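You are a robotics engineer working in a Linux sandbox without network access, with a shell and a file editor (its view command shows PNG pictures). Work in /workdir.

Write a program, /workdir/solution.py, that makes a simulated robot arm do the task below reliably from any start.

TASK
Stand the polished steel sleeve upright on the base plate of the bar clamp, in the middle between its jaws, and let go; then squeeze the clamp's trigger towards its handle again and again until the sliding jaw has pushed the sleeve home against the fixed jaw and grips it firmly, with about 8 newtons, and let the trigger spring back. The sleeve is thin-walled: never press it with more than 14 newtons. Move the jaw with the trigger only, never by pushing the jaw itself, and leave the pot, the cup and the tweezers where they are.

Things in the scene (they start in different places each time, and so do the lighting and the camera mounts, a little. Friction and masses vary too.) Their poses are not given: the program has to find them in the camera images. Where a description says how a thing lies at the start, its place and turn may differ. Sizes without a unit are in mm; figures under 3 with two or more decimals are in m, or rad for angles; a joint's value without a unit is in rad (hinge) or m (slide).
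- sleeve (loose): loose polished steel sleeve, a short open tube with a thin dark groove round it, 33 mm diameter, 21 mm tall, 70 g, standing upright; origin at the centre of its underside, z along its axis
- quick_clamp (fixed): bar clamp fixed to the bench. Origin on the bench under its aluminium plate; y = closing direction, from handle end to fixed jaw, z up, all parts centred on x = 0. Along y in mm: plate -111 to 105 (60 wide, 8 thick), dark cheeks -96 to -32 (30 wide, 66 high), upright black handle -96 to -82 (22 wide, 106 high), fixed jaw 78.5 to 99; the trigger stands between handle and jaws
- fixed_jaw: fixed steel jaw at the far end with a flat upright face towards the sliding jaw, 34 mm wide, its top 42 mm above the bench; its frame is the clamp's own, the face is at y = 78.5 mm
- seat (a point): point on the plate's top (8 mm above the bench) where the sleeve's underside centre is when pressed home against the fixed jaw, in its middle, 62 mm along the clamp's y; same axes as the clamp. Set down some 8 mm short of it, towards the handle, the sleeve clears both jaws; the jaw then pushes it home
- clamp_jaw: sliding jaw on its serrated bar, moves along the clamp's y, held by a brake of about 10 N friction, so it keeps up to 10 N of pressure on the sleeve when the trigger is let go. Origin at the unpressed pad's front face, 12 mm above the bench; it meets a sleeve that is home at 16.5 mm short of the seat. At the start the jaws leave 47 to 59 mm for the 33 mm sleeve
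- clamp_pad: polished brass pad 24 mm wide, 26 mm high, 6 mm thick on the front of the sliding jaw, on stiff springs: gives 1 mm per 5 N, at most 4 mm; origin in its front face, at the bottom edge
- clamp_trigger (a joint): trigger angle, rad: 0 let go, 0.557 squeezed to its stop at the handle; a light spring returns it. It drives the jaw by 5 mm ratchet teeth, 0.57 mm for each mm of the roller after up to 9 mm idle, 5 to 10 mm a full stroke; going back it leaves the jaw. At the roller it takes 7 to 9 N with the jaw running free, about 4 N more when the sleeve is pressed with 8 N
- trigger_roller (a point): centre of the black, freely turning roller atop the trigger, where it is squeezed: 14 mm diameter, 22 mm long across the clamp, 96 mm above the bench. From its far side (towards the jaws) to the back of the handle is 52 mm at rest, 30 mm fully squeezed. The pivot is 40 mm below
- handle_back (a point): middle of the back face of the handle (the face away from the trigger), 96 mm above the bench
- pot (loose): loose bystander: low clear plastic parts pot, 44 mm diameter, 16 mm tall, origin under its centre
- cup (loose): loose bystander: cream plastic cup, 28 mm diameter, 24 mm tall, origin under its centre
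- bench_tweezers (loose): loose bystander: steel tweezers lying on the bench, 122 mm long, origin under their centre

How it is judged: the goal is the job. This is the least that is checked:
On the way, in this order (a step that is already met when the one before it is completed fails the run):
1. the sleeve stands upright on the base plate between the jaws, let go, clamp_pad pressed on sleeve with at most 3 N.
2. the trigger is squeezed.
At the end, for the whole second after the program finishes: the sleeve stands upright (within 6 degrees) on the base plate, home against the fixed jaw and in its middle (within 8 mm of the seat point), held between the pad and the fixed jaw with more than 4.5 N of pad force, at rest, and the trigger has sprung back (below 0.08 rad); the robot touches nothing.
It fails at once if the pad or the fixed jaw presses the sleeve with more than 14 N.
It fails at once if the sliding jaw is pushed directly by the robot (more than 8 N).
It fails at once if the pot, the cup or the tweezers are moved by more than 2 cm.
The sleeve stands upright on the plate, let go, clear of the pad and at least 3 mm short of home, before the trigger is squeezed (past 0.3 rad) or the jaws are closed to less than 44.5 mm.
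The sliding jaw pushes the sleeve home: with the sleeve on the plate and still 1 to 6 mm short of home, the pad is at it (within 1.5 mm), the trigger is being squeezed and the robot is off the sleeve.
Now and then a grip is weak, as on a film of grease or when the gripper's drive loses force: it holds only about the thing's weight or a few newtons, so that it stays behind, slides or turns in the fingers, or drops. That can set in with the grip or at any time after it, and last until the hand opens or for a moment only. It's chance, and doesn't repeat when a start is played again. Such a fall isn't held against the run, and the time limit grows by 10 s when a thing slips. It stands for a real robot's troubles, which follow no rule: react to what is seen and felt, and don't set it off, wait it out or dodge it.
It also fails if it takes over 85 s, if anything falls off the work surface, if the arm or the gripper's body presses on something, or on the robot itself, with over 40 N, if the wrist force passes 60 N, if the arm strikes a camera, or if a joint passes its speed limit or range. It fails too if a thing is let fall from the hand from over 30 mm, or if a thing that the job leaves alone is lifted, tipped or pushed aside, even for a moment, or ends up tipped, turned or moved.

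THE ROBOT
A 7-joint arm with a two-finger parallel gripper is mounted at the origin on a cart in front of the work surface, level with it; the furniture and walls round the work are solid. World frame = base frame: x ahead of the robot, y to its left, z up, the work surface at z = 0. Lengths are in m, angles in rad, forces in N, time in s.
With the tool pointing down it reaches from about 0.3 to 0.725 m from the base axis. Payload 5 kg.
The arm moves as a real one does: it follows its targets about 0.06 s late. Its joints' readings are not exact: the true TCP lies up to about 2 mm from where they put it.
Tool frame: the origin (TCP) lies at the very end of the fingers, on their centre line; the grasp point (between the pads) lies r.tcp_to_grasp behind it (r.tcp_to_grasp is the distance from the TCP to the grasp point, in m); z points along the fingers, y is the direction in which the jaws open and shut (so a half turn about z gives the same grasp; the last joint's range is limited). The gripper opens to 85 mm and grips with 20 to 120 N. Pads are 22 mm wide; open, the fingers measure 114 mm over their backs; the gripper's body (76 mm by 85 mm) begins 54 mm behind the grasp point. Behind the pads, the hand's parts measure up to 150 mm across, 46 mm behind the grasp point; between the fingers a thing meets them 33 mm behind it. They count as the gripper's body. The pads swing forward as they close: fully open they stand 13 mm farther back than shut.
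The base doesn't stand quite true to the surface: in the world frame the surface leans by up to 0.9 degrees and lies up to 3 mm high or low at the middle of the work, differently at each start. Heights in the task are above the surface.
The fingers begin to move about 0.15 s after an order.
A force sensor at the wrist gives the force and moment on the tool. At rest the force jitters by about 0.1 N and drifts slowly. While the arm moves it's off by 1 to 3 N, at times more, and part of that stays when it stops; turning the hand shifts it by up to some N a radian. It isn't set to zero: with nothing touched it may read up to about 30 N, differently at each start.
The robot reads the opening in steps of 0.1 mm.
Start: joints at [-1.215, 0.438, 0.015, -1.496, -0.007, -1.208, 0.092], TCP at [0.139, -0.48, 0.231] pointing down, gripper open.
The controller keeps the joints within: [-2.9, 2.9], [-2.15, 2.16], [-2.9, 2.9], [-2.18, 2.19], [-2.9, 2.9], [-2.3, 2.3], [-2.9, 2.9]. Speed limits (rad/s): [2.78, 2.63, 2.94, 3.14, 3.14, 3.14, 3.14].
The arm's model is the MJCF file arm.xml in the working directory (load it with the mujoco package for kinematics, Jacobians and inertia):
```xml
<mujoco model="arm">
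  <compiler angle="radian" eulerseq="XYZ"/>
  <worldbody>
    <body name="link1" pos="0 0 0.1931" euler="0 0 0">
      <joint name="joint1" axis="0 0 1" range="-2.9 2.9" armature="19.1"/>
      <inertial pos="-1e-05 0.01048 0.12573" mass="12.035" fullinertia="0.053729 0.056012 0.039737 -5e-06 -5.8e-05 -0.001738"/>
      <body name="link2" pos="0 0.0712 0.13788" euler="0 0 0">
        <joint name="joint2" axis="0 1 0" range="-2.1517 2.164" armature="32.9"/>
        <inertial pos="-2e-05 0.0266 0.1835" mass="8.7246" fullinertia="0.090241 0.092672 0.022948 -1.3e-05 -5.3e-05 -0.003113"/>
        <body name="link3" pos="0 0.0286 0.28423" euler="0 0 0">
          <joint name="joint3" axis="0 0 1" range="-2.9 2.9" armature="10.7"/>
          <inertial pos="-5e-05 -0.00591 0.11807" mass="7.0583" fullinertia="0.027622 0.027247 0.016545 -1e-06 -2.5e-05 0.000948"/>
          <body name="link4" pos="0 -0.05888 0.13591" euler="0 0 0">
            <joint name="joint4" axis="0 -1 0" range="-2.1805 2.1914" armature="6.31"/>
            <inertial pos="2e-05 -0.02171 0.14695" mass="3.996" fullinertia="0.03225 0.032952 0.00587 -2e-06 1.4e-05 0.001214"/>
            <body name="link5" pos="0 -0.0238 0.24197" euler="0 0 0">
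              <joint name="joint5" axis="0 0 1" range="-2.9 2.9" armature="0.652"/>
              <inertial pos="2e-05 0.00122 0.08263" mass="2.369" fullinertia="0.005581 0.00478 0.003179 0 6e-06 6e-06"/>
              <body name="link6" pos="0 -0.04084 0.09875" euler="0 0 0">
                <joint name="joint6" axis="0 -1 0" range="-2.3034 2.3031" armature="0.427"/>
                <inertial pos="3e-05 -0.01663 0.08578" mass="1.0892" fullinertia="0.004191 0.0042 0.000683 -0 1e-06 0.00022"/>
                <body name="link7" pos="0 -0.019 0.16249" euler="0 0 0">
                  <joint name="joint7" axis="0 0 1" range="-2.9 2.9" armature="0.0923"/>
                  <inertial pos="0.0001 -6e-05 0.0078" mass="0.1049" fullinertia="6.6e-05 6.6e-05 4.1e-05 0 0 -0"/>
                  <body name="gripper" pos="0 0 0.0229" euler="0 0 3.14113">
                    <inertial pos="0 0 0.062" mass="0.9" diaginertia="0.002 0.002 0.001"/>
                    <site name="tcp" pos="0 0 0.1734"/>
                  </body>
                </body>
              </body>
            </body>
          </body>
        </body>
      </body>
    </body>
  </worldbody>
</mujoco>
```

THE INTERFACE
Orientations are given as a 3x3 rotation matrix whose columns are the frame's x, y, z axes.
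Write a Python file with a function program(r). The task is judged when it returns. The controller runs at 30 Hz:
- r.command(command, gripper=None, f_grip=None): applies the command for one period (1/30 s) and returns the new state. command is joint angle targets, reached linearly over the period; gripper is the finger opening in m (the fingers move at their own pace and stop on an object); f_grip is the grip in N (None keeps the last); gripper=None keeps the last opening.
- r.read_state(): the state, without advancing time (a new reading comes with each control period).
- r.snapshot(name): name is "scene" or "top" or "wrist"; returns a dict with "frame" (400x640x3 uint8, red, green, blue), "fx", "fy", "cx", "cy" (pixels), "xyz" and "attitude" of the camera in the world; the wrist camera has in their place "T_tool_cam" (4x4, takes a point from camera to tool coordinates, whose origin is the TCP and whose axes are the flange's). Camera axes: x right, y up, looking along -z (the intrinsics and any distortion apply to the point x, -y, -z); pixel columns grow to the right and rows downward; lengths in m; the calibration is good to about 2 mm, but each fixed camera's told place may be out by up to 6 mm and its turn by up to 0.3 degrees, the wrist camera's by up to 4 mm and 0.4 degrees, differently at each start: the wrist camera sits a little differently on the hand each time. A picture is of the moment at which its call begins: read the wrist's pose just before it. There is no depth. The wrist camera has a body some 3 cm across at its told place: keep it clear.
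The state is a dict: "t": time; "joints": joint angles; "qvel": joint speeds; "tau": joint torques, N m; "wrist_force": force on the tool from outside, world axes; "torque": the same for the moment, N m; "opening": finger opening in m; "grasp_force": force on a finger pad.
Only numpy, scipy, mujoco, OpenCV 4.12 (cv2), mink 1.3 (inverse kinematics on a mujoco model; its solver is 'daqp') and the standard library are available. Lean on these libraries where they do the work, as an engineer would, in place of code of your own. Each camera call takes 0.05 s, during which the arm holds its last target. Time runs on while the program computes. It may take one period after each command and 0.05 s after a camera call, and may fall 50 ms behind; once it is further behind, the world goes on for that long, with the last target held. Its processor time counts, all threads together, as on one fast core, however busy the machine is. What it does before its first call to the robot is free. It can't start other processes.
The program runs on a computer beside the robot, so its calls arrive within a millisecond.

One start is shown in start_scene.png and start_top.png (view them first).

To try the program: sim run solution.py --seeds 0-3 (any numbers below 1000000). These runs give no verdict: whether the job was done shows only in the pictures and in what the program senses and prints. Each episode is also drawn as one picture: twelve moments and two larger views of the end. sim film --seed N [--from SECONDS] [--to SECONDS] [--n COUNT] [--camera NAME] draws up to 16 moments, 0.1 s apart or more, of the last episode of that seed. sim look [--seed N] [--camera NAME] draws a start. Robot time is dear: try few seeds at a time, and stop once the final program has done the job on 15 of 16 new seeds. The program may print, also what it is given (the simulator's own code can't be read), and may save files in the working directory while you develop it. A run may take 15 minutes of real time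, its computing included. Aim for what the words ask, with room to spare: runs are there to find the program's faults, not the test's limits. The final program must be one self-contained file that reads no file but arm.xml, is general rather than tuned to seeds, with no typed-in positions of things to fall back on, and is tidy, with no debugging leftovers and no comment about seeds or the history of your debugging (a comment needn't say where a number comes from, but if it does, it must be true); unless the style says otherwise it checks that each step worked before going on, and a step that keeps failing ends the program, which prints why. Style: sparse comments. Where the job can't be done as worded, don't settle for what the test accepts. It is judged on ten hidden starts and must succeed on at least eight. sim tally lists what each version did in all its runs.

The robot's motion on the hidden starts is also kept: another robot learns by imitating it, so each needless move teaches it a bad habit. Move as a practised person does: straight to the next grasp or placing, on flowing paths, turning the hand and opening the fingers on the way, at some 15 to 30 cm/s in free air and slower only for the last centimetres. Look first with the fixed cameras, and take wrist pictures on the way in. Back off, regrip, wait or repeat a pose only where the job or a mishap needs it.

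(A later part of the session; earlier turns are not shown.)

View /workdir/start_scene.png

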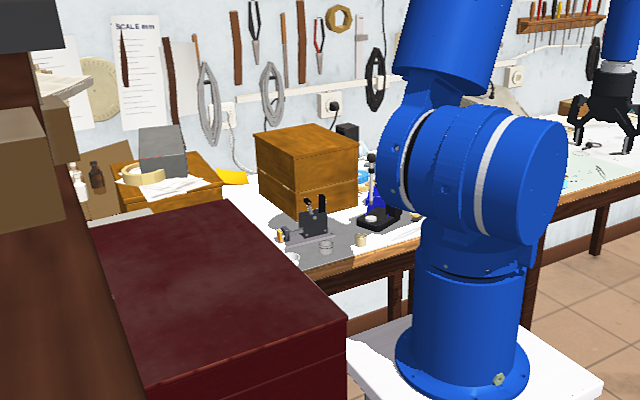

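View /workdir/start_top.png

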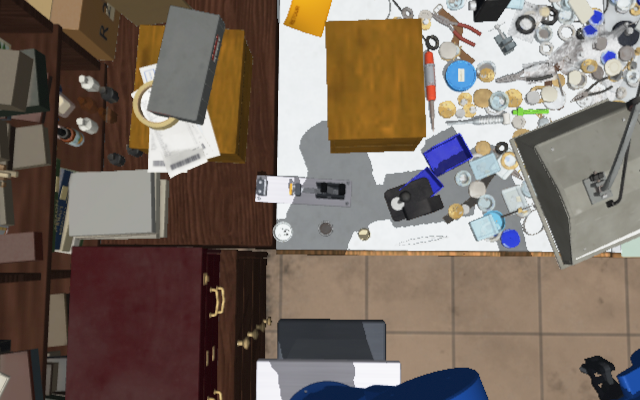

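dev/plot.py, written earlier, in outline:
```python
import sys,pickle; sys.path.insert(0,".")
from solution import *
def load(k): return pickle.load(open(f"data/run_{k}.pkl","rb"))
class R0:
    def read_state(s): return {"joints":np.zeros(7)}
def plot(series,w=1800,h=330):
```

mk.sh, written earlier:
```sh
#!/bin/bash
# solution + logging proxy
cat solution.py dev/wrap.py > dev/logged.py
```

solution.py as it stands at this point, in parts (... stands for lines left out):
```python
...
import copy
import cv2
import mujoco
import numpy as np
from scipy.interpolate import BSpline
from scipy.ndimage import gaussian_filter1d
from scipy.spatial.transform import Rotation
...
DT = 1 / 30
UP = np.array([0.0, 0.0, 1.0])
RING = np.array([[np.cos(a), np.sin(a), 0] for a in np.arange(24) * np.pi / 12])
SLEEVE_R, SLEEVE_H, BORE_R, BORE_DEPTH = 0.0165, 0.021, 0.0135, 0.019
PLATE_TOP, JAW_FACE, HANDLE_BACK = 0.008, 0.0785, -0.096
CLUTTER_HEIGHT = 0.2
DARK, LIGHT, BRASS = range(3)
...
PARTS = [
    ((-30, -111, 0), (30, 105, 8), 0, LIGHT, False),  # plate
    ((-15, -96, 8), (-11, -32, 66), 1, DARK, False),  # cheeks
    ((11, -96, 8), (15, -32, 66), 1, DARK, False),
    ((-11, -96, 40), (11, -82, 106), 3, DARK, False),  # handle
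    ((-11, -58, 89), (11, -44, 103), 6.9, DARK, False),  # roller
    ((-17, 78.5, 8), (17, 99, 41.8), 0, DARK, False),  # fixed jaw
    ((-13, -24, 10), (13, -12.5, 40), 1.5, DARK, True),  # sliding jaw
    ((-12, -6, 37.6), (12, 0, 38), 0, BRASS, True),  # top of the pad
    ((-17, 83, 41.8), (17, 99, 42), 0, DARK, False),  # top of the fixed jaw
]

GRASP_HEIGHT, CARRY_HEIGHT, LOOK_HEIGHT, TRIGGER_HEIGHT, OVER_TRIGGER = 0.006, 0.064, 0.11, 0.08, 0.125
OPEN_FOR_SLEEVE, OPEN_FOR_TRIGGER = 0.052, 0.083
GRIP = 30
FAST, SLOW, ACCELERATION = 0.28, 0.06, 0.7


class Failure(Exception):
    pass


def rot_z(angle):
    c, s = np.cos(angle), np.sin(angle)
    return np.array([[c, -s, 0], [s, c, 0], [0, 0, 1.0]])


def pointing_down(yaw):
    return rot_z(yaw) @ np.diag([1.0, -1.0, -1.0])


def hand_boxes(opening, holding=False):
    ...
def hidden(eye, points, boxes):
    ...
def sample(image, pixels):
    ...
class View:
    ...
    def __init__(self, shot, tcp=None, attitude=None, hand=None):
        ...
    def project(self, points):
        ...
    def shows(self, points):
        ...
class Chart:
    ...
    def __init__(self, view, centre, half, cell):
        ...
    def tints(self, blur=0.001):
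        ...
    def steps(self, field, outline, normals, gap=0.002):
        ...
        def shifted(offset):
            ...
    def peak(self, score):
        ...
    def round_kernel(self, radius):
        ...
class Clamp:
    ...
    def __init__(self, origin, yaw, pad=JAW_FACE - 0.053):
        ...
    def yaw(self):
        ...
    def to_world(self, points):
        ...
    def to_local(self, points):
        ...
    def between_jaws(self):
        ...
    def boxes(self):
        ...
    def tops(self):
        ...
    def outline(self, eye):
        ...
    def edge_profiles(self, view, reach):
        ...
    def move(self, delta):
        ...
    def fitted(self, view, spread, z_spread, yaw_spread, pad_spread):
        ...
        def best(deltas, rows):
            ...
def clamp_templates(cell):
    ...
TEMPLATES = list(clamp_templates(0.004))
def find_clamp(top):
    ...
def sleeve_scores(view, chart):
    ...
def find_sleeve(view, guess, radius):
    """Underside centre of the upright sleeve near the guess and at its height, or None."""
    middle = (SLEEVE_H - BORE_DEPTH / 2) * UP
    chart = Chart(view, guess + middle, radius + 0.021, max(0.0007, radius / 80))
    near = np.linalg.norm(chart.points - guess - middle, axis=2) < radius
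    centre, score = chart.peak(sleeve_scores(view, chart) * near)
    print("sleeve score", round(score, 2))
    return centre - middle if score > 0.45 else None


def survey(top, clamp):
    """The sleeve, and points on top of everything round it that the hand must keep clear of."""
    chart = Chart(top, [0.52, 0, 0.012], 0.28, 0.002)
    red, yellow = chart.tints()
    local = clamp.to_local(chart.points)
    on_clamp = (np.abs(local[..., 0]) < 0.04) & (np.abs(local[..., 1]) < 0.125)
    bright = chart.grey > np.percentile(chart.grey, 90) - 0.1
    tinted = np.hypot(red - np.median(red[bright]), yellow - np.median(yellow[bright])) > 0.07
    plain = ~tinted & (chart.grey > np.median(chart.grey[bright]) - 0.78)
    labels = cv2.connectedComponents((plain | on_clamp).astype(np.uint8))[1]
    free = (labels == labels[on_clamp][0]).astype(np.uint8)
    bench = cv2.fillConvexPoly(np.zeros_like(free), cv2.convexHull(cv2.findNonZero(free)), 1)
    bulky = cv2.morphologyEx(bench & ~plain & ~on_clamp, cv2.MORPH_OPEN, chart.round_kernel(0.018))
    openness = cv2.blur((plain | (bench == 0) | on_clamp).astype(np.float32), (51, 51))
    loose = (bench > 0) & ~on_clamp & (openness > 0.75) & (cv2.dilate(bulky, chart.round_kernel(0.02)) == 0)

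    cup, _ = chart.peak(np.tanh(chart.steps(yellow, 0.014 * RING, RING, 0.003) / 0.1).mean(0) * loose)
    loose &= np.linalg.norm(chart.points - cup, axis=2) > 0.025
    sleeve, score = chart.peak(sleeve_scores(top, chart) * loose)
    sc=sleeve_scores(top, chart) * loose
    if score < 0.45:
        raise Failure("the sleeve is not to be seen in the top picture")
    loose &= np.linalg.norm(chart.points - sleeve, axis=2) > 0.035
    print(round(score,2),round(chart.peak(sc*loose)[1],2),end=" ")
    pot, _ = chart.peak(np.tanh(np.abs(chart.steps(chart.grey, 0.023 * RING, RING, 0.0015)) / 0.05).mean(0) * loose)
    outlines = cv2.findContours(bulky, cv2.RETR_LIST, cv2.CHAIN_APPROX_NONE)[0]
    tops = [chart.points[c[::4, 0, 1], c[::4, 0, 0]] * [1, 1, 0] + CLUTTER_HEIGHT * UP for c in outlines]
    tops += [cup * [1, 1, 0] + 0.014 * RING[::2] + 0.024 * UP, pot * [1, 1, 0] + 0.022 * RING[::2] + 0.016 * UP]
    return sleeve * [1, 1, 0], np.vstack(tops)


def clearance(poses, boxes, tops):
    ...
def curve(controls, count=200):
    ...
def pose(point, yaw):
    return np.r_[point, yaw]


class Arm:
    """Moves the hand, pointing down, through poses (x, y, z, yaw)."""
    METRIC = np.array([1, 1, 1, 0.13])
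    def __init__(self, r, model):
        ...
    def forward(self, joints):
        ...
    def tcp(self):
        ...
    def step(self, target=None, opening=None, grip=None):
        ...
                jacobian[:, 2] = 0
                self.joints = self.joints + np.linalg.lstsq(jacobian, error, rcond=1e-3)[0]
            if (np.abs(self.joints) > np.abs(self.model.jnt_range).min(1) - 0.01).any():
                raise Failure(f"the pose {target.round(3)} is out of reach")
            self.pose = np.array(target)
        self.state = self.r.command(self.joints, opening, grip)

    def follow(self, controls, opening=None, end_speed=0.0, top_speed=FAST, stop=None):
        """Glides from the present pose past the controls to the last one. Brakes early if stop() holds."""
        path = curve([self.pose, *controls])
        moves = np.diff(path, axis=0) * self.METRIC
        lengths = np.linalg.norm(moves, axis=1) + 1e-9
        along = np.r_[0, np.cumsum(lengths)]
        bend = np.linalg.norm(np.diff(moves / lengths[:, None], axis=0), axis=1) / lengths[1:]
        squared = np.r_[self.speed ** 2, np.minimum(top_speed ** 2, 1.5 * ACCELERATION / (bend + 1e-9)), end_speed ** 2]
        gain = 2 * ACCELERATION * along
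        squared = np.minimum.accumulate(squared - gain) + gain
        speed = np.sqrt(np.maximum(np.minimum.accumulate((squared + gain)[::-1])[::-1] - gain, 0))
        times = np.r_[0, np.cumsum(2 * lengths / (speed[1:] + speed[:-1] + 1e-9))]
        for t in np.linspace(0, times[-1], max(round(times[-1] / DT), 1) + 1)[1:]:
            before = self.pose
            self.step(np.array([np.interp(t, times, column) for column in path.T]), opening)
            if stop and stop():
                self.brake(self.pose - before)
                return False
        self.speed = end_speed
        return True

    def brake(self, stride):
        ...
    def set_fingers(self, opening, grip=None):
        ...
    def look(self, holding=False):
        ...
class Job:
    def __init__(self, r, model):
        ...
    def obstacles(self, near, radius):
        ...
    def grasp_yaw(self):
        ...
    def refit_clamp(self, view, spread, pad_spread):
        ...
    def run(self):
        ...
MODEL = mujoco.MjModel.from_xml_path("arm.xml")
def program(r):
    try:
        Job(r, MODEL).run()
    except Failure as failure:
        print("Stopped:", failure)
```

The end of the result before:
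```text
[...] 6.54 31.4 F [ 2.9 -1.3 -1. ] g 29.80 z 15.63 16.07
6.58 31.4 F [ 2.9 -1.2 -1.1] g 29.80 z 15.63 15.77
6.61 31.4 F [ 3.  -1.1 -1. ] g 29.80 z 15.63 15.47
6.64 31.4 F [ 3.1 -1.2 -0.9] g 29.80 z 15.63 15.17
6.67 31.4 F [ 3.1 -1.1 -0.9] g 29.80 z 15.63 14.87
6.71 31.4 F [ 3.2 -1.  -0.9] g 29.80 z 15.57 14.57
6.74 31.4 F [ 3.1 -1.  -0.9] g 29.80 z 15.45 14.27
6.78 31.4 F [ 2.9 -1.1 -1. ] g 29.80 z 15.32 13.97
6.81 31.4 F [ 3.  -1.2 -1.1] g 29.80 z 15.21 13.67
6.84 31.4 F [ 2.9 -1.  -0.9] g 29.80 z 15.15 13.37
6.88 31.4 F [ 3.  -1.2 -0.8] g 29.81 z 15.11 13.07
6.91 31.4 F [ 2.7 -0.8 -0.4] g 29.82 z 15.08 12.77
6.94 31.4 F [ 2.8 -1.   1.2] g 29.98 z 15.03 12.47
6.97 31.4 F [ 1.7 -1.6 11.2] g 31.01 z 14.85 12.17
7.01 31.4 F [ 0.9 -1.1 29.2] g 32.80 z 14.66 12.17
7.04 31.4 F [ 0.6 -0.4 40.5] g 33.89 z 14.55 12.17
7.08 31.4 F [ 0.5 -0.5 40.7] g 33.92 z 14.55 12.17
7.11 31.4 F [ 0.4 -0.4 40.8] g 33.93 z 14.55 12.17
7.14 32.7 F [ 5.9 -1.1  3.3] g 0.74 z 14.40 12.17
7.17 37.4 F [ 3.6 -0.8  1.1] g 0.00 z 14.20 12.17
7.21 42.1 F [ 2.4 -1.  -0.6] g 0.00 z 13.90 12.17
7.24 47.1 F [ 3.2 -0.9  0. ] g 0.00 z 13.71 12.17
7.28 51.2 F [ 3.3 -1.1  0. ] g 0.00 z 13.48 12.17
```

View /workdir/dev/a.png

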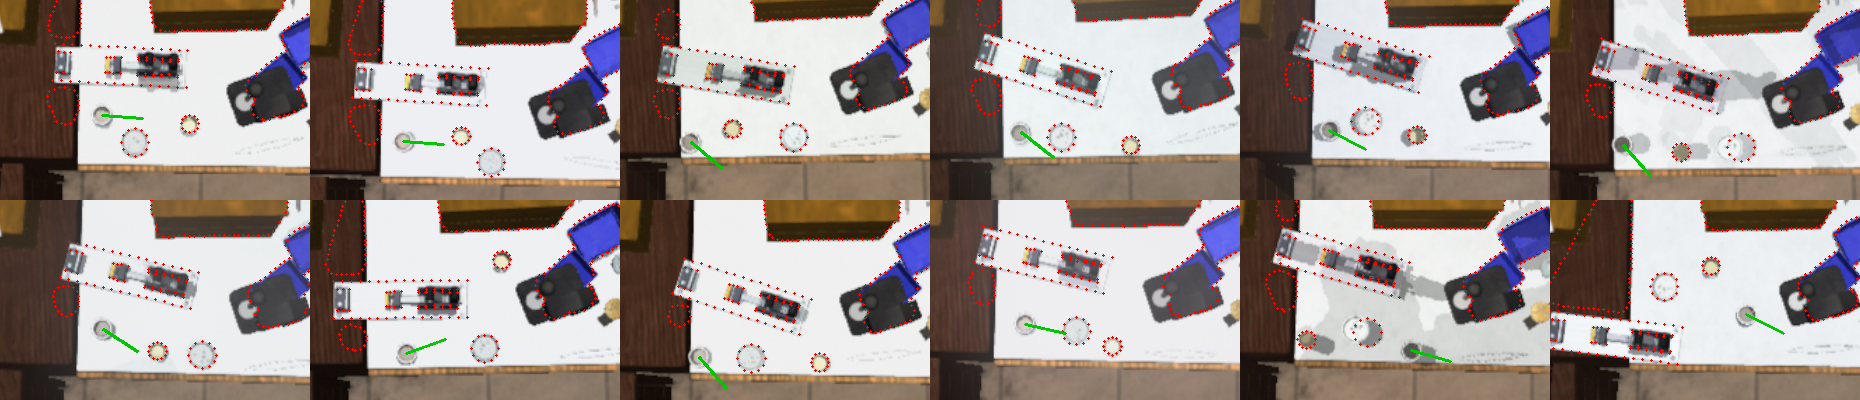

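```bash
cd /workdir; python - <<'E'
s=open("solution.py").read()
s=s.replace("free = (labels == labels[on_clamp][0]).astype(np.uint8)","free = ((labels == labels[on_clamp][0]) & ~on_clamp).astype(np.uint8)")
s=s.replace("    sc=sleeve_scores(top, chart) * loose\n","").replace("""    print(round(score,2),round(chart.peak(sc*loose)[1],2),end=" ")\n""","").replace("""    print("sleeve score", round(score, 2))\n""","")
a=s.index("GRASP_HEIGHT, CARRY"); b=s.index("class Failure")
s=s[:a]+'''GRASP_HEIGHT, CARRY_HEIGHT, LOOK_HEIGHT, TRIGGER_HEIGHT, OVER_TRIGGER = 0.007, 0.060, 0.11, 0.087, 0.128
OPEN_FOR_SLEEVE, OPEN_FOR_TRIGGER = 0.052, 0.085
FAST, ACCELERATION = 0.28, 0.6
GRIP_LIMIT, SLEEVE_GRIP, CLAMP_FORCE = 20, 9.0, 8.0
PAD_STIFFNESS, DRIVE_RATIO, TRIGGER_SPAN, STROKE = 5000, 0.57, 0.052, 0.019
TRIES = 4


'''+s[b:]
s=s.replace('''class Failure(Exception):
    pass
''','''class Failure(Exception):
    """The job cannot go on."""


class Mishap(Exception):
    """The sleeve has to be found and picked up again."""
''')
a=s.index("    def follow(self"); b=s.index("MODEL = ")
s=s[:a]+'''    def follow(self, controls, opening=None, end_speed=0.0, stop=None):
        """Glides from the present pose past the controls to the last one; False if stop() cut it short."""
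        path = curve([self.pose, *controls])
        moves = np.diff(path, axis=0) * self.METRIC
        lengths = np.linalg.norm(moves, axis=1) + 1e-9
        along = np.r_[0, np.cumsum(lengths)]
        bend = np.linalg.norm(np.diff(moves / lengths[:, None], axis=0), axis=1) / lengths[1:]
        limit = np.minimum(np.sqrt(1.5 * ACCELERATION / (bend + 1e-9)), end_speed + 0.015 + 4.5 * (along[-1] - along[1:-1]))
        squared = np.r_[self.speed, np.minimum(limit, FAST), end_speed] ** 2
        gain = 2 * ACCELERATION * along
        squared = np.minimum.accumulate(squared - gain) + gain
        speed = np.sqrt(np.maximum(np.minimum.accumulate((squared + gain)[::-1])[::-1] - gain, 0))
        times = np.r_[0, np.cumsum(2 * lengths / (speed[1:] + speed[:-1] + 1e-9))]
        for t in np.linspace(0, times[-1], max(round(times[-1] / DT), 1) + 1)[1:]:
            before = self.pose
            self.step(np.array([np.interp(t, times, column) for column in path.T]), opening)
            if stop and stop():
                self.brake(self.pose - before)
                return False
        self.speed = end_speed
        return True

    def brake(self, stride):
        count = int(np.linalg.norm(stride * self.METRIC) / DT ** 2 / (4 * ACCELERATION))
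        for share in np.linspace(1, 0, count + 2)[1:-1]:
            self.step(self.pose + share * stride)
        self.speed = 0.0

    def push_up(self):
        return self.state["wrist_force"][2]

    def lower(self, target, opening=None, end_speed=0.0):
        """Comes straight down on to the target; False if the hand met something on the way."""
        rest = self.push_up()
        drop = self.pose[2] - target[2]
        controls = [self.pose - lift(0.15 * drop), target + lift(0.6 * drop), target]
        return self.follow(controls, opening, end_speed, lambda: self.push_up() - rest > 5)

    def open_fingers(self, opening, enough=0.002):
        for _ in range(45):
            self.step(opening=opening)
            if self.state["opening"] > opening - enough:
                return
        raise Failure("the fingers do not open")

    def look(self, holding=False):
        state = self.r.read_state()
        return View(self.r.snapshot("wrist"), *self.forward(state["joints"]), hand_boxes(state["opening"], holding))


class Job:
    def __init__(self, r, model):
        self.arm = Arm(r, model)
        top = View(r.snapshot("top"))
        self.clamp = find_clamp(top)
        self.sleeve, self.clutter = survey(top, self.clamp)
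        self.place_yaw = (self.clamp.yaw + 1.0) % np.pi - 1.0 - np.pi / 2
        self.camera_bias = 0.0  # how far the wrist pictures misplace things along the tool's y axis

    def run(self):
        view = self.approach()
        for _ in range(TRIES):
            try:
                self.pick(view)
                self.carry()
                self.set_down()
                break
            except Mishap as mishap:
                print(f"Trying again: {mishap}.")
                view = self.find_again()
                if view is None:
                    break
        else:
            raise Failure("the sleeve could not be stood between the jaws")
        self.straddle_trigger()
        force = self.pump()
        self.withdraw()
        print(f"Done: the clamp grips the sleeve with about {force:.1f} N.")

    def obstacles(self):
        return np.vstack([self.clamp.tops(), self.clutter])

    def clearest(self, routes, boxes, wanted):
        """The first of the routes (control poses, start included) that keeps the wanted gap, else the widest."""
        tops, gaps = self.obstacles(), []
        for route in routes:
            path = curve(route, 25)
            path = path[path[:, 2] > route[0][2] + 0.02] if route[-1][2] > route[0][2] + 0.02 else path
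            gaps.append(clearance(path, boxes, tops).min())
            if gaps[-1] >= wanted:
                break
        print("route", len(gaps), np.round(gaps, 3))
        return routes[np.argmax(gaps)][1:]

    def grasp_yaw(self):
        """The turn of the hand that keeps it clear of its neighbours and leaves little turning to do."""
        yaws = self.place_yaw + np.radians(np.arange(-60, 230, 10))
        yaws = yaws[np.abs(yaws - np.arctan2(self.sleeve[1], self.sleeve[0])) < 2.7]
        poses = [pose(self.sleeve + GRASP_HEIGHT * UP, yaw) for yaw in yaws]
        tops = self.obstacles()
        gaps = clearance(poses, hand_boxes(OPEN_FOR_SLEEVE), tops[tops[:, 2] > self.sleeve[2] + 0.003])
        return yaws[np.argmax(np.minimum(gaps, 0.018) - 0.003 * np.abs(yaws - self.place_yaw))]

    def refit_clamp(self, view, spread):
        clamp, support = self.clamp.fitted(view, spread, 0.004, 0.015, 0.003)
        print("clamp", (clamp.origin * 1000).round(1), np.degrees(Rotation.from_matrix(clamp.rot).as_rotvec()).round(1), round(clamp.pad * 1000, 1), round(support, 2))
        if support > 0.25:
            self.clamp = clamp
        return support > 0.25

    def on_surface(self, point):
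        """The point put down on the plate if it is over it, else on the bench."""
        x, y, _ = self.clamp.to_local(point)
        plate = self.clamp.boxes()[0]
        on_plate = abs(x) < plate[1, 0] and plate[0, 1] < y < plate[1, 1]
        return np.r_[point[:2], self.clamp.origin[2] + PLATE_TOP * on_plate]

    def well_placed(self, sleeve):
        x, y, _ = self.clamp.to_local(sleeve)
        print("placed", round(x * 1000, 1), round((y - (self.clamp.pad + JAW_FACE) / 2) * 1000, 1))
        return abs(x) < 0.004 and self.clamp.pad + 0.003 < y - SLEEVE_R and y + SLEEVE_R < JAW_FACE - 0.005

    def approach(self):
        start, over = self.arm.pose, pose(self.sleeve + LOOK_HEIGHT * UP, self.grasp_yaw())
        high = pose([*over[:2], start[2]], over[3])
        middle = (start + high) / 2
        middle[:2] *= 0.44 / np.hypot(*middle[:2])
        routes = [[start, middle, high - lift(sag), over] for sag in (0.04, 0)]
        routes += [[start, middle, high + share * (middle - high), high, over] for share in (0.5, 0.25, 0.1)]
        self.arm.follow(self.clearest(routes, hand_boxes(OPEN_FOR_SLEEVE), 0.025), OPEN_FOR_SLEEVE, 0.08)
        view = self.arm.look()
        self.refit_clamp(view, 0.014)
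        return view

    def pick(self, view):
        arm = self.arm
        sleeve = find_sleeve(view, self.on_surface(self.sleeve), 0.022)
        print("sleeve", self.sleeve, sleeve)
        if sleeve is None:
            raise Mishap("the sleeve is not where it was seen")
        self.sleeve = sleeve
        # The bench's seen height is as much the camera's error as the bench's own, so half of it is trusted.
        if not arm.lower(pose(sleeve + (GRASP_HEIGHT - self.clamp.origin[2] / 2) * UP, arm.pose[3]), 0.046):
            arm.follow([arm.pose + lift(0.01)])
            raise Mishap("the fingers met something on the way down")
        self.close_lightly()
        tcp, attitude = arm.forward(arm.state["joints"])
        self.in_hand = (sleeve - tcp) @ attitude

    def close_lightly(self):
        """Closes by position, since the gripper's least force is more than the sleeve may bear."""
        arm, order = self.arm, 2 * SLEEVE_R + 0.001
        for _ in range(90):
            arm.step(opening=order, grip=GRIP_LIMIT)
            opening, force = arm.state["opening"], arm.state["grasp_force"]
            print("close", round(order * 1000, 2), round(opening * 1000, 2), round(force, 2))
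            if force > 0.8 * SLEEVE_GRIP:
                return
            if opening < 2 * SLEEVE_R - 0.004:
                break
            if opening < order + 0.0005:
                order -= 0.00005
        raise Mishap("the fingers got no hold of the sleeve")

    def grip_lost(self):
        return self.arm.state["grasp_force"] < 0.3

    def carry(self):
        arm, start = self.arm, self.arm.pose
        over = pose(self.clamp.between_jaws() + (CARRY_HEIGHT - PLATE_TOP) * UP, self.place_yaw)
        x, y, _ = self.clamp.to_local(start[:3])
        routes = []
        for rise, swing in ((0.006, 0), (0.006, 0.025), (0.006, 0.05), (0.006, 0.075), (0.03, 0.05), (0.08, 0)):
            up = pose([*start[:2], over[2] + rise], start[3])
            side = x + np.sign(x) * swing
            beside = self.clamp.to_world([0.7 * side, self.clamp.to_local(over[:3])[1], CARRY_HEIGHT + rise])
            route = [start, up, pose(beside, over[3] + 0.2 * (start[3] - over[3])), over + lift(rise), over]
            if swing:
                route.insert(2, pose(self.clamp.to_world([side, 0.75 * y, CARRY_HEIGHT + rise]), (2 * start[3] + over[3]) / 3))
            routes.append(route)
        route = self.clearest(routes, hand_boxes(2 * SLEEVE_R, True), 0.008)
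        if not arm.follow(route, end_speed=0.03, stop=self.grip_lost):
            raise Mishap("the sleeve slipped from the fingers")

    def set_down(self):
        arm = self.arm
        view = arm.look(holding=True)
        if not self.refit_clamp(view, 0.008):
            raise Failure("the clamp is not to be seen in the wrist picture")
        seen = find_sleeve(view, view.tcp + view.attitude @ self.in_hand, 0.01)
        if seen is None and self.grip_lost():
            raise Mishap("the sleeve slipped from the fingers")
        offset, doubt = self.in_hand * [1, 0, 1], 0.01
        if seen is not None:
            seen = (seen - view.tcp) @ view.attitude
            # A sleeve that has sunk in the fingers looks shifted towards the camera.
            offset[1], doubt = seen[1], 2.2 * max(seen[0] - offset[0] - 0.001, 0)
            self.camera_bias = seen[1]
        print("in hand", self.in_hand, seen)
        down = pose(self.clamp.between_jaws() - view.attitude @ offset, self.place_yaw)
        self.sleeve = self.clamp.between_jaws()
        if arm.lower(down + lift(0.003 + doubt), end_speed=0.008):
            self.touch_down(down[2] - 0.005)
        print("down at", round((arm.tcp()[2] - down[2]) * 1000, 1))
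        arm.step(pose([*arm.pose[:2], arm.tcp()[2] + 0.0003], arm.pose[3]), OPEN_FOR_SLEEVE)
        arm.open_fingers(OPEN_FOR_SLEEVE, 0.008)
        sleeve = find_sleeve(arm.look(), self.sleeve, 0.015)
        if sleeve is None or not self.well_placed(sleeve):
            raise Mishap("the sleeve does not stand in the middle between the jaws")

    def touch_down(self, lowest):
        arm = self.arm
        forces = [arm.push_up()]
        while arm.tcp()[2] > lowest and arm.pose[2] > lowest - 0.004 and not self.grip_lost():
            arm.step(arm.pose - lift(0.007 * DT))
            forces.append(arm.push_up())
            if forces[-1] - np.median(forces[-12:-1]) > 1.5:
                break
        arm.speed = 0.0

    def find_again(self):
        """Finds the sleeve after a mishap. Returns a picture from over it, or None if it stands where it should."""
        arm = self.arm
        last = arm.pose.copy()
        if arm.state["opening"] < OPEN_FOR_SLEEVE - 0.01:
            arm.open_fingers(OPEN_FOR_SLEEVE, 0.008)
        for height, radius in ((LOOK_HEIGHT + 0.02, 0.07), (CLUTTER_HEIGHT + 0.03, 0.16)):
            arm.follow([pose([*last[:2], height], last[3])], OPEN_FOR_SLEEVE)
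            view = arm.look()
            sleeve = find_sleeve(view, self.on_surface(last[:3]), radius)
            if sleeve is not None:
                sleeve = find_sleeve(view, self.on_surface(sleeve), 0.015)
            if sleeve is not None:
                break
        else:
            raise Failure("the sleeve is lost or no longer upright")
        self.sleeve = sleeve
        if self.refit_clamp(view, 0.008) and self.well_placed(sleeve):
            return None
        over = pose(sleeve + LOOK_HEIGHT * UP, self.grasp_yaw())
        if np.linalg.norm((over - arm.pose)[[0, 1, 3]] * [1, 1, 0.05]) > 0.02 or arm.pose[2] > CLUTTER_HEIGHT:
            arm.follow([pose([*over[:2], arm.pose[2]], over[3]), over], end_speed=0.05)
            view = arm.look()
        return view

    def straddle_trigger(self):
        """Puts the hand where the rear finger all but meets the handle as the front one ends the stroke."""
        arm, yaw = self.arm, self.place_yaw + np.pi / 2
        centre = np.array([0, HANDLE_BACK + 0.015, 0])
        over = pose(self.clamp.to_world(centre + OVER_TRIGGER * UP), yaw)
        up = pose([*arm.pose[:2], max(over[2] + 0.012, arm.pose[2])], arm.pose[3])
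        arm.follow([up - lift(0.5 * (up[2] - arm.pose[2])), up, over + lift(0.018), over], OPEN_FOR_TRIGGER, 0.04)
        view = arm.look()
        if not self.refit_clamp(view, 0.008):
            raise Failure("the trigger is not to be seen in the wrist picture")
        point = self.clamp.to_world(centre + (TRIGGER_HEIGHT - self.clamp.origin[2] / 2) * UP)
        if not arm.lower(pose(point - self.camera_bias * view.attitude[:, 1], yaw)):
            arm.follow([over])
            raise Failure("the fingers met the handle or the trigger from above")

    def pump(self):
        """Squeezes and releases until the pad presses with CLAMP_FORCE; returns the force reached."""
        trigger = Trigger(self.arm, JAW_FACE - 2 * SLEEVE_R - self.clamp.pad)
        for _ in range(9):
            trigger.squeeze()
            if trigger.pressure > 0.9 * CLAMP_FORCE:
                self.arm.open_fingers(OPEN_FOR_TRIGGER)
                return trigger.pressure
            trigger.release()
        self.arm.open_fingers(OPEN_FOR_TRIGGER)
        raise Failure("the jaw does not close on the sleeve")

    def withdraw(self):
        self.arm.follow([self.arm.pose + lift(0.05)])
        view = self.arm.look()
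        self.clamp.pad = JAW_FACE - 2 * SLEEVE_R
        self.refit_clamp(view, 0.004)
        sleeve = find_sleeve(view, self.clamp.to_world([0, JAW_FACE - SLEEVE_R, PLATE_TOP]), 0.012)
        print("end", None if sleeve is None else self.clamp.to_local(sleeve))


class Trigger:
    """Works the trigger with the fingers alone, the arm at rest, so the roller moves half as far as the opening."""
    PER_OPENING = PAD_STIFFNESS * DRIVE_RATIO / 2  # pad force per metre of opening, once the sleeve is home

    def __init__(self, arm, free_travel):
        self.arm, self.free_travel = arm, free_travel
        self.touch = None  # opening at which the finger meets the roller
        self.running = []  # roller forces with the jaw running free
        self.travel = self.pressure = 0.0

    def end_of_stroke(self):
        if self.touch is None:
            return 0.05
        return max(self.touch - 2 * STROKE, 2 * TRIGGER_SPAN - self.touch + 0.002)

    def squeeze(self):
        arm = self.arm
        openings = [arm.state["opening"]]
        order = openings[0]
        while len(openings) < 10 or openings[-8] - openings[-1] > 0.00015:
            # No order goes beyond the opening that would give the wanted pressure.
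            safe = openings[-1] - (CLAMP_FORCE - self.pressure) / self.PER_OPENING
            order = min(order, max(safe, order - 0.0011, self.end_of_stroke()))
            arm.step(opening=order, grip=GRIP_LIMIT)
            opening, force = arm.state["opening"], 2 * arm.state["grasp_force"]  # one of the two pads is loaded
            closed = openings[-1] - opening
            openings.append(opening)
            if self.touch is None and force > 0.5:
                self.touch = opening + closed / 2
            if force > 5:
                self.travel += closed / 2 * DRIVE_RATIO
                if self.travel < 0.01 and closed > 0:
                    self.running.append(force)
                elif self.running and self.travel > self.free_travel - 0.004:
                    pressure = (force - np.median(self.running)) / DRIVE_RATIO
                    if pressure > 1.5:
                        self.pressure = max(self.pressure, pressure)
            if self.pressure > 0.96 * CLAMP_FORCE or opening < self.end_of_stroke() + 0.0003:
                break
        print("stroke", self.touch, opening, "travel", round(self.travel * 1000, 1), round(self.free_travel * 1000, 1), "p", round(self.pressure, 2), np.median(self.running))
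        if self.touch is None:
            raise Failure("the finger does not meet the trigger")
        if self.travel > self.free_travel + 0.008:
            raise Failure("the jaw has gone past where the sleeve should stop it")

    def release(self):
        self.arm.open_fingers(min(self.touch + 0.002, OPEN_FOR_TRIGGER), 0.001)


'''+s[b:]
s=s.replace('''    return np.r_[point, yaw]
''','''    return np.r_[point, yaw]


def lift(height):
    return pose(height * UP, 0)
''')
s=s.replace("""print("Stopped:", failure)""","""print(f"Stopped: {failure}.")""")
open("solution.py","w").write(s)
E
dev/mk.sh; sim run dev/logged.py --seeds 0;  python dev/plot.py 85673890
```

View /workdir/dev/a.png

```text
seed 0: ran (18.84 s, 0.11 s of it while the program computed)
  peaks (forces smoothed over 0.04 s; joint_speed as a share of its limit): {'wrist_N': 19.29, 'joint_speed': 0.65}
  printed:
    route 1 [0.051]
    clamp [559.7  55.2   2.3] [ 0.5  0.  -4.9] 26.3 0.46
    sleeve [0.486 0.022 0.   ] [0.4815 0.0224 0.0023]
    close 34.0 45.94 0.0
    close 34.0 45.94 0.0
    close 34.0 45.94 0.0
    close 34.0 45.94 0.0
    close 34.0 44.62 0.0
    close 34.0 40.13 0.0
    close 34.0 35.38 0.0
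    close 34.0 34.19 0.0
    close 33.95 34.06 0.03
    close 33.9 34.06 0.04
    close 33.85 34.06 0.04
    close 33.8 34.06 0.04
    close 33.75 33.92 0.09
    close 33.7 33.92 0.11
    close 33.65 33.92 0.11
    close 33.6 33.79 0.12
    close 33.55 33.79 0.13
    close 33.5 33.66 0.13
    close 33.45 33.66 0.13
    close 33.4 33.66 0.13
    close 33.35 33.53 0.14
    close 33.3 33.53 0.13
    close 33.25 33.53 0.13
    close 33.2 33.4 0.14
    close 33.15 33.4 0.13
    close 33.1 33.26 0.13
    close 33.05 33.26 0.09
    close 33.0 33.26 0.02
    close 32.95 33.13 0.0
    close 32.9 33.13 0.0
    close 32.85 33.13 0.0
    close 32.8 33.0 0.0
    close 32.75 33.0 0.0
    close 32.7 32.87 0.0
    close 32.65 32.87 0.0
    close 32.6 32.87 0.01
    close 32.55 32.74 0.07
    close 32.5 32.74 0.12
    close 32.45 32.74 0.24
    close 32.4 32.6 0.49
    close 32.35 32.6 0.84
    close 32.3 32.6 1.26
    close 32.25 32.47 1.74
    close 32.2 32.47 2.27
    close 32.15 32.47 2.84
    close 32.1 32.34 3.45
    close 32.05 32.34 4.08
    close 32.0 32.34 4.74
    close 31.95 32.34 5.42
    close 31.9 32.21 6.12
    close 31.85 32.21 6.84
    close 31.8 32.21 7.58
    route 1 [0.011]
    clamp [561.8  55.2   2.5] [ 0.5 -0.2 -4.9] 26.6 0.43
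    in hand [ 0.0002 -0.0001  0.0054] [0.0004 0.0001 0.0054]
    down at 0.0
    placed -0.3 -0.3
    clamp [558.7  54.3   2. ] [ 0.6 -0.  -4.8] 26.6 0.49
    stroke 0.073128 0.035376000000000005 travel 6.7 18.9 p 0.0 7.961471378803253
    stroke 0.073128 0.035244000000000004 travel 17.0 18.9 p 0.0 7.92998805642128
    stroke 0.073128 0.051348000000000005 travel 22.7 18.9 p 7.85 7.92998805642128
    clamp [558.6  54.4   1.8] [ 0.6  0.1 -4.9] 47.1 0.43
    end [0.0011 0.0648 0.008 ]
    Done: the clamp grips the sleeve with about 7.9 N.
    log 85673890
seed 0 drawn, picture: /workdir/pics/film_5_0.png
1 run
```

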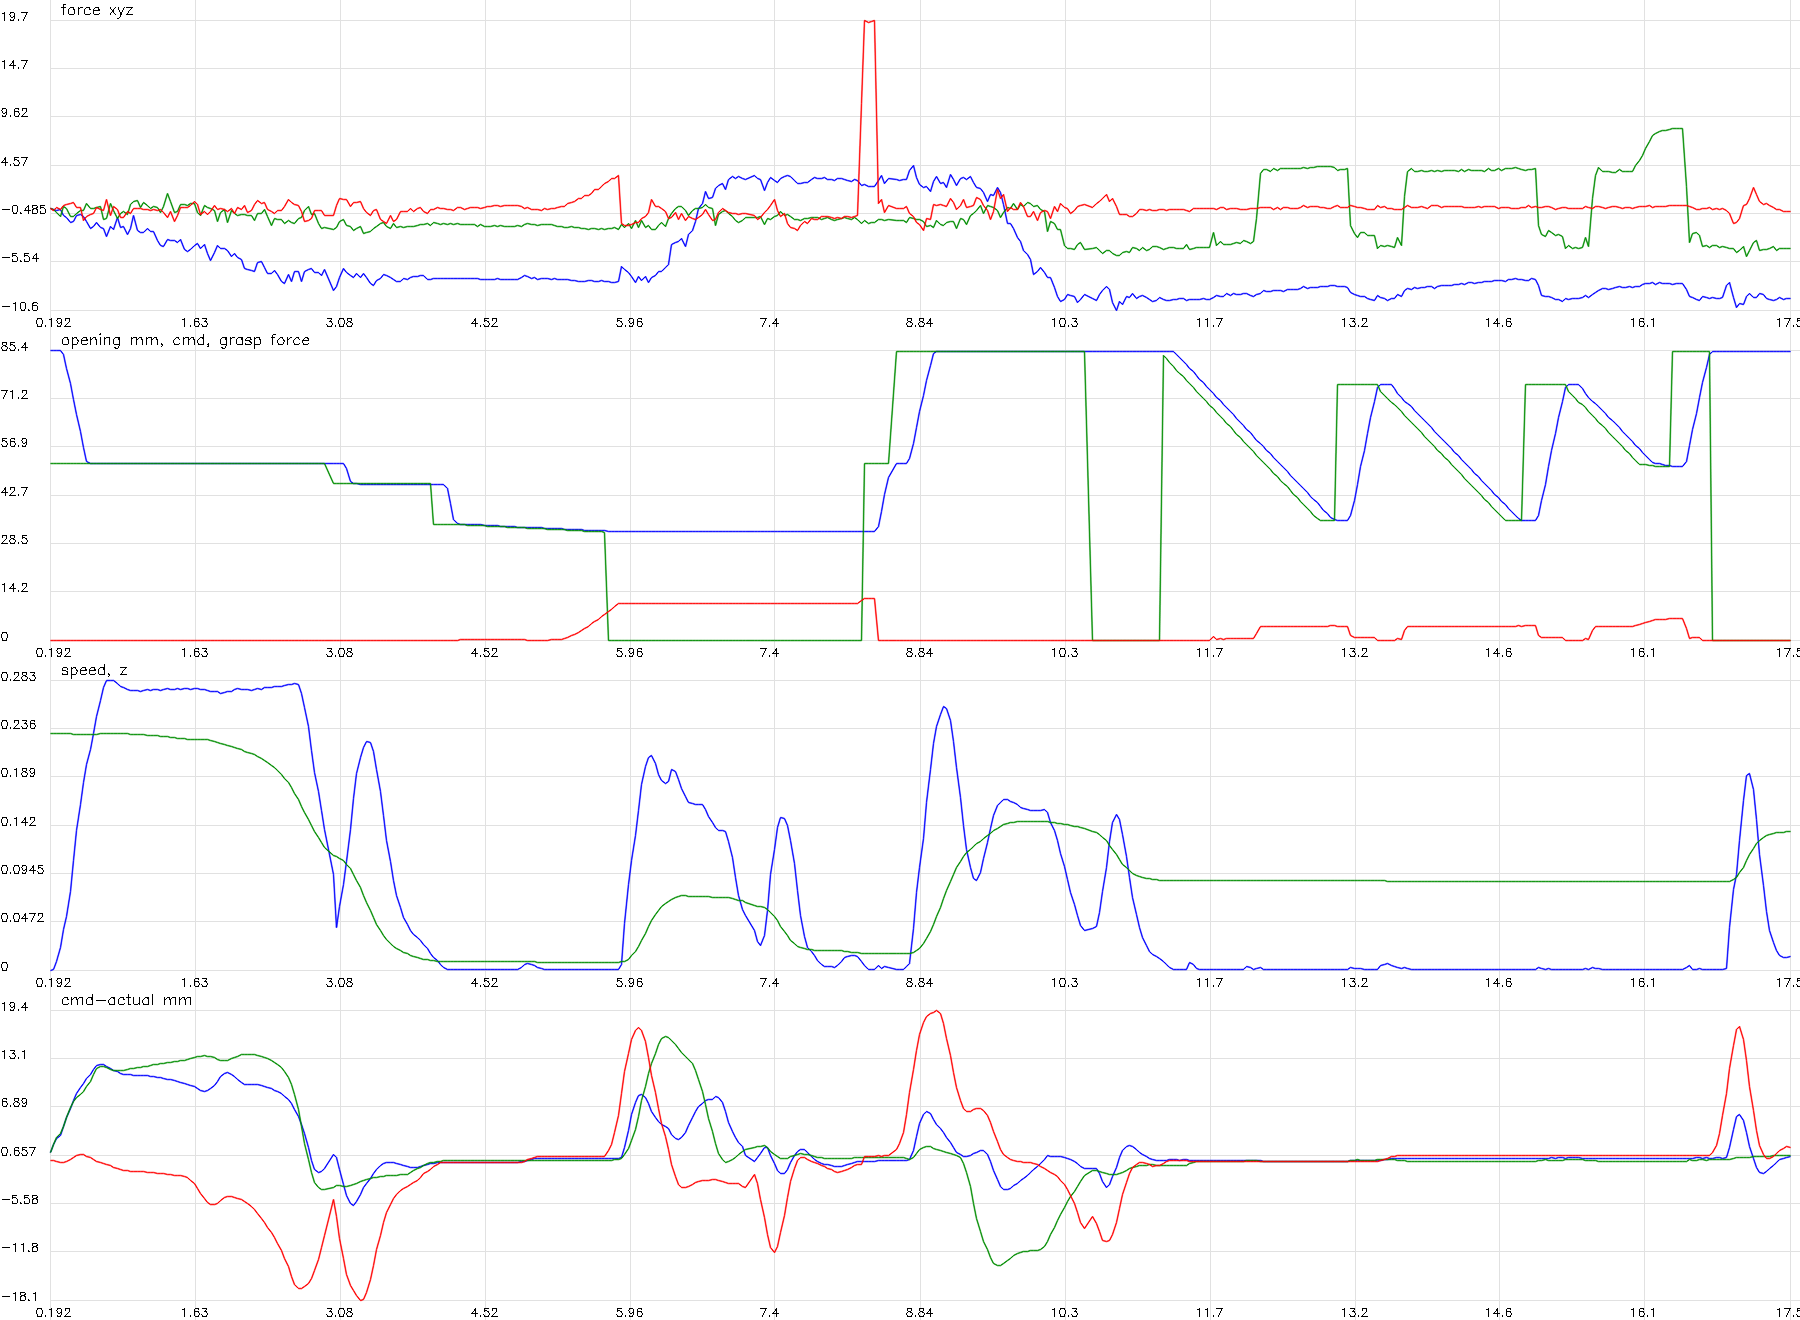

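```bash
cd /workdir; python - <<'E'
import sys; sys.path.insert(0,"dev")
from plot import *
np.set_printoptions(suppress=True)
log,shots=load(85673890); t,p,pc,F,o,oc,gf=arrays(log)
for a,b in ((7.6,8.5),(15.4,16.6)):
  for i in np.flatnonzero((t>a)&(t<b)): print(f"{t[i]:.2f} {oc[i]*1e3:.1f} {o[i]*1e3:.1f} F {(F[i]-F[0]).round(1)} g {gf[i]:.2f} z {1e3*p[i,2]:.2f} {1e3*pc[i,2]:.2f}")
w=[s[2]["frame"][...,::-1] for s in shots]
cv2.imwrite("dev/b.png",np.vstack([np.hstack([w[3],w[4]]),cv2.resize(w[5][140:290,30:330],(1280,640),interpolation=cv2.INTER_CUBIC)]))
E
```

View /workdir/dev/b.png

```text
7.62 nan 32.1 F [ 2.6 -1.1 -2.3] g 10.69 z 23.37 23.28
7.66 nan 32.1 F [ 2.6 -1.3 -1.7] g 10.69 z 21.62 22.00
7.69 nan 32.1 F [ 2.7 -1.  -1.4] g 10.69 z 20.53 20.91
7.72 nan 32.1 F [ 2.7 -1.  -1.5] g 10.69 z 19.91 19.97
7.76 nan 32.1 F [ 3.  -0.9 -1. ] g 10.69 z 19.58 19.38
7.79 nan 32.1 F [ 3.2 -0.9 -1.1] g 10.69 z 19.42 19.14
7.83 nan 32.1 F [ 3.2 -1.  -1.1] g 10.69 z 19.38 18.91
7.86 nan 32.1 F [ 3.2 -1.1 -0.8] g 10.69 z 19.35 18.68
7.89 nan 32.1 F [ 3.2 -1.  -0.8] g 10.69 z 19.33 18.44
7.92 nan 32.1 F [ 3.1 -0.9 -0.8] g 10.69 z 19.29 18.21
7.96 nan 32.1 F [ 3.1 -1.1 -0.9] g 10.69 z 19.25 17.98
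7.99 nan 32.1 F [ 3.  -1.3 -1. ] g 10.69 z 19.20 17.74
8.03 nan 32.1 F [ 3.1 -1.2 -0.9] g 10.69 z 19.08 17.51
8.06 nan 32.1 F [ 3.2 -1.  -1. ] g 10.69 z 18.80 17.28
8.09 nan 32.1 F [ 3.1 -0.9 -0.8] g 10.69 z 18.42 17.04
8.12 nan 32.1 F [ 2.9 -1.1 -0.8] g 10.69 z 17.98 16.81
8.16 nan 32.1 F [ 2.9 -1.2 -0.9] g 10.69 z 17.52 16.58
8.19 nan 32.1 F [ 3.1 -0.9 -0.8] g 10.69 z 17.07 16.34
8.22 nan 32.1 F [ 3.  -1.1 -0.7] g 10.69 z 16.66 16.11
8.26 nan 32.1 F [ 2.5 -1.6 11. ] g 11.61 z 16.39 15.88
8.29 52.0 32.1 F [ 2.5 -1.3 19.7] g 12.31 z 16.25 16.69
8.32 52.0 32.1 F [ 2.4 -1.6 19.5] g 12.26 z 16.25 16.69
8.36 52.0 32.1 F [ 2.4 -1.5 19.5] g 12.28 z 16.25 16.69
8.39 52.0 32.1 F [ 2.3 -1.4 19.7] g 12.28 z 16.25 16.69
8.43 52.0 33.4 F [ 2.9 -1.1  0.5] g 0.00 z 16.14 16.69
8.46 52.0 37.9 F [ 3.5 -1.2  0.9] g 0.00 z 16.17 16.69
8.49 52.0 42.8 F [ 2.6 -1.2 -0.4] g 0.00 z 16.09 16.69
15.43 69.5 74.1 F [-9.3 -4.1  0. ] g 0.00 z 86.60 87.20
15.46 68.4 72.6 F [-9.  -3.   0.2] g 0.32 z 86.60 87.20
15.49 67.3 71.4 F [-9.3 -3.9  0.1] g 0.25 z 86.60 87.20
15.53 66.2 70.4 F [-9.   1.   0.1] g 2.71 z 86.59 87.20
15.56 65.1 69.7 F [-8.8  3.5  0.3] g 3.99 z 86.59 87.20
15.59 64.1 68.9 F [-8.6  4.3  0.2] g 4.06 z 86.59 87.20
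15.62 63.3 67.7 F [-8.3  3.9  0.1] g 3.87 z 86.59 87.20
15.66 62.2 66.7 F [-8.4  3.9 -0. ] g 3.94 z 86.58 87.20
15.69 61.1 65.6 F [-8.5  3.9  0.1] g 3.92 z 86.59 87.20
15.72 60.0 64.5 F [-8.4  3.8  0.2] g 3.90 z 86.59 87.20
15.76 58.9 63.6 F [-8.2  3.8  0.3] g 3.88 z 86.59 87.20
15.79 58.0 62.6 F [-8.2  4.1  0.1] g 3.96 z 86.59 87.20
15.82 57.0 61.5 F [-8.3  3.9  0.1] g 3.87 z 86.59 87.20
15.86 55.9 60.5 F [-8.3  3.9  0.1] g 3.91 z 86.59 87.20
15.89 54.8 59.4 F [-8.2  3.9  0.2] g 3.89 z 86.59 87.20
15.93 53.8 58.3 F [-8.2  3.9  0.1] g 3.89 z 86.59 87.20
15.96 52.7 57.4 F [-8.2  4.5  0.1] g 4.18 z 86.59 87.20
15.99 51.8 56.4 F [-8.2  5.   0.2] g 4.46 z 86.59 87.20
16.02 51.8 55.3 F [-7.9  5.6  0.2] g 4.79 z 86.59 87.20
16.06 51.7 54.3 F [-7.8  6.3  0.2] g 5.12 z 86.59 87.20
16.09 51.5 53.2 F [-7.8  7.   0.3] g 5.46 z 86.58 87.20
16.12 51.3 52.3 F [-7.7  7.7  0.1] g 5.78 z 86.58 87.20
16.16 51.1 51.9 F [-7.9  7.9  0.3] g 5.99 z 86.59 87.20
16.19 51.1 51.9 F [-7.7  8.1  0.3] g 6.05 z 86.58 87.20
16.23 51.1 51.6 F [-7.8  8.1  0.2] g 6.07 z 86.58 87.20
16.26 51.1 51.5 F [-7.8  8.2  0.3] g 6.12 z 86.58 87.20
16.29 51.1 51.3 F [-7.9  8.3  0.3] g 6.20 z 86.58 87.20
16.32 85.0 51.2 F [-7.9  8.3  0.4] g 6.23 z 86.58 87.20
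16.36 85.0 51.2 F [-7.8  8.4  0.4] g 6.23 z 86.59 87.20
16.39 85.0 51.2 F [-7.9  8.4  0.4] g 6.23 z 86.58 87.20
16.43 85.0 51.2 F [-7.8  8.4  0.4] g 6.23 z 86.58 87.20
16.46 85.0 52.7 F [-8.4  2.3  0.3] g 3.47 z 86.59 87.20
16.49 85.0 57.2 F [-9.2 -3.5  0.2] g 0.40 z 86.60 87.20
16.52 85.0 61.9 F [-9.3 -2.6  0.2] g 0.63 z 86.60 87.20
16.56 85.0 66.7 F [-9.4 -2.5 -0.1] g 0.62 z 86.59 87.20
16.59 85.0 71.3 F [-9.6 -2.8 -0.1] g 0.70 z 86.60 87.20
```

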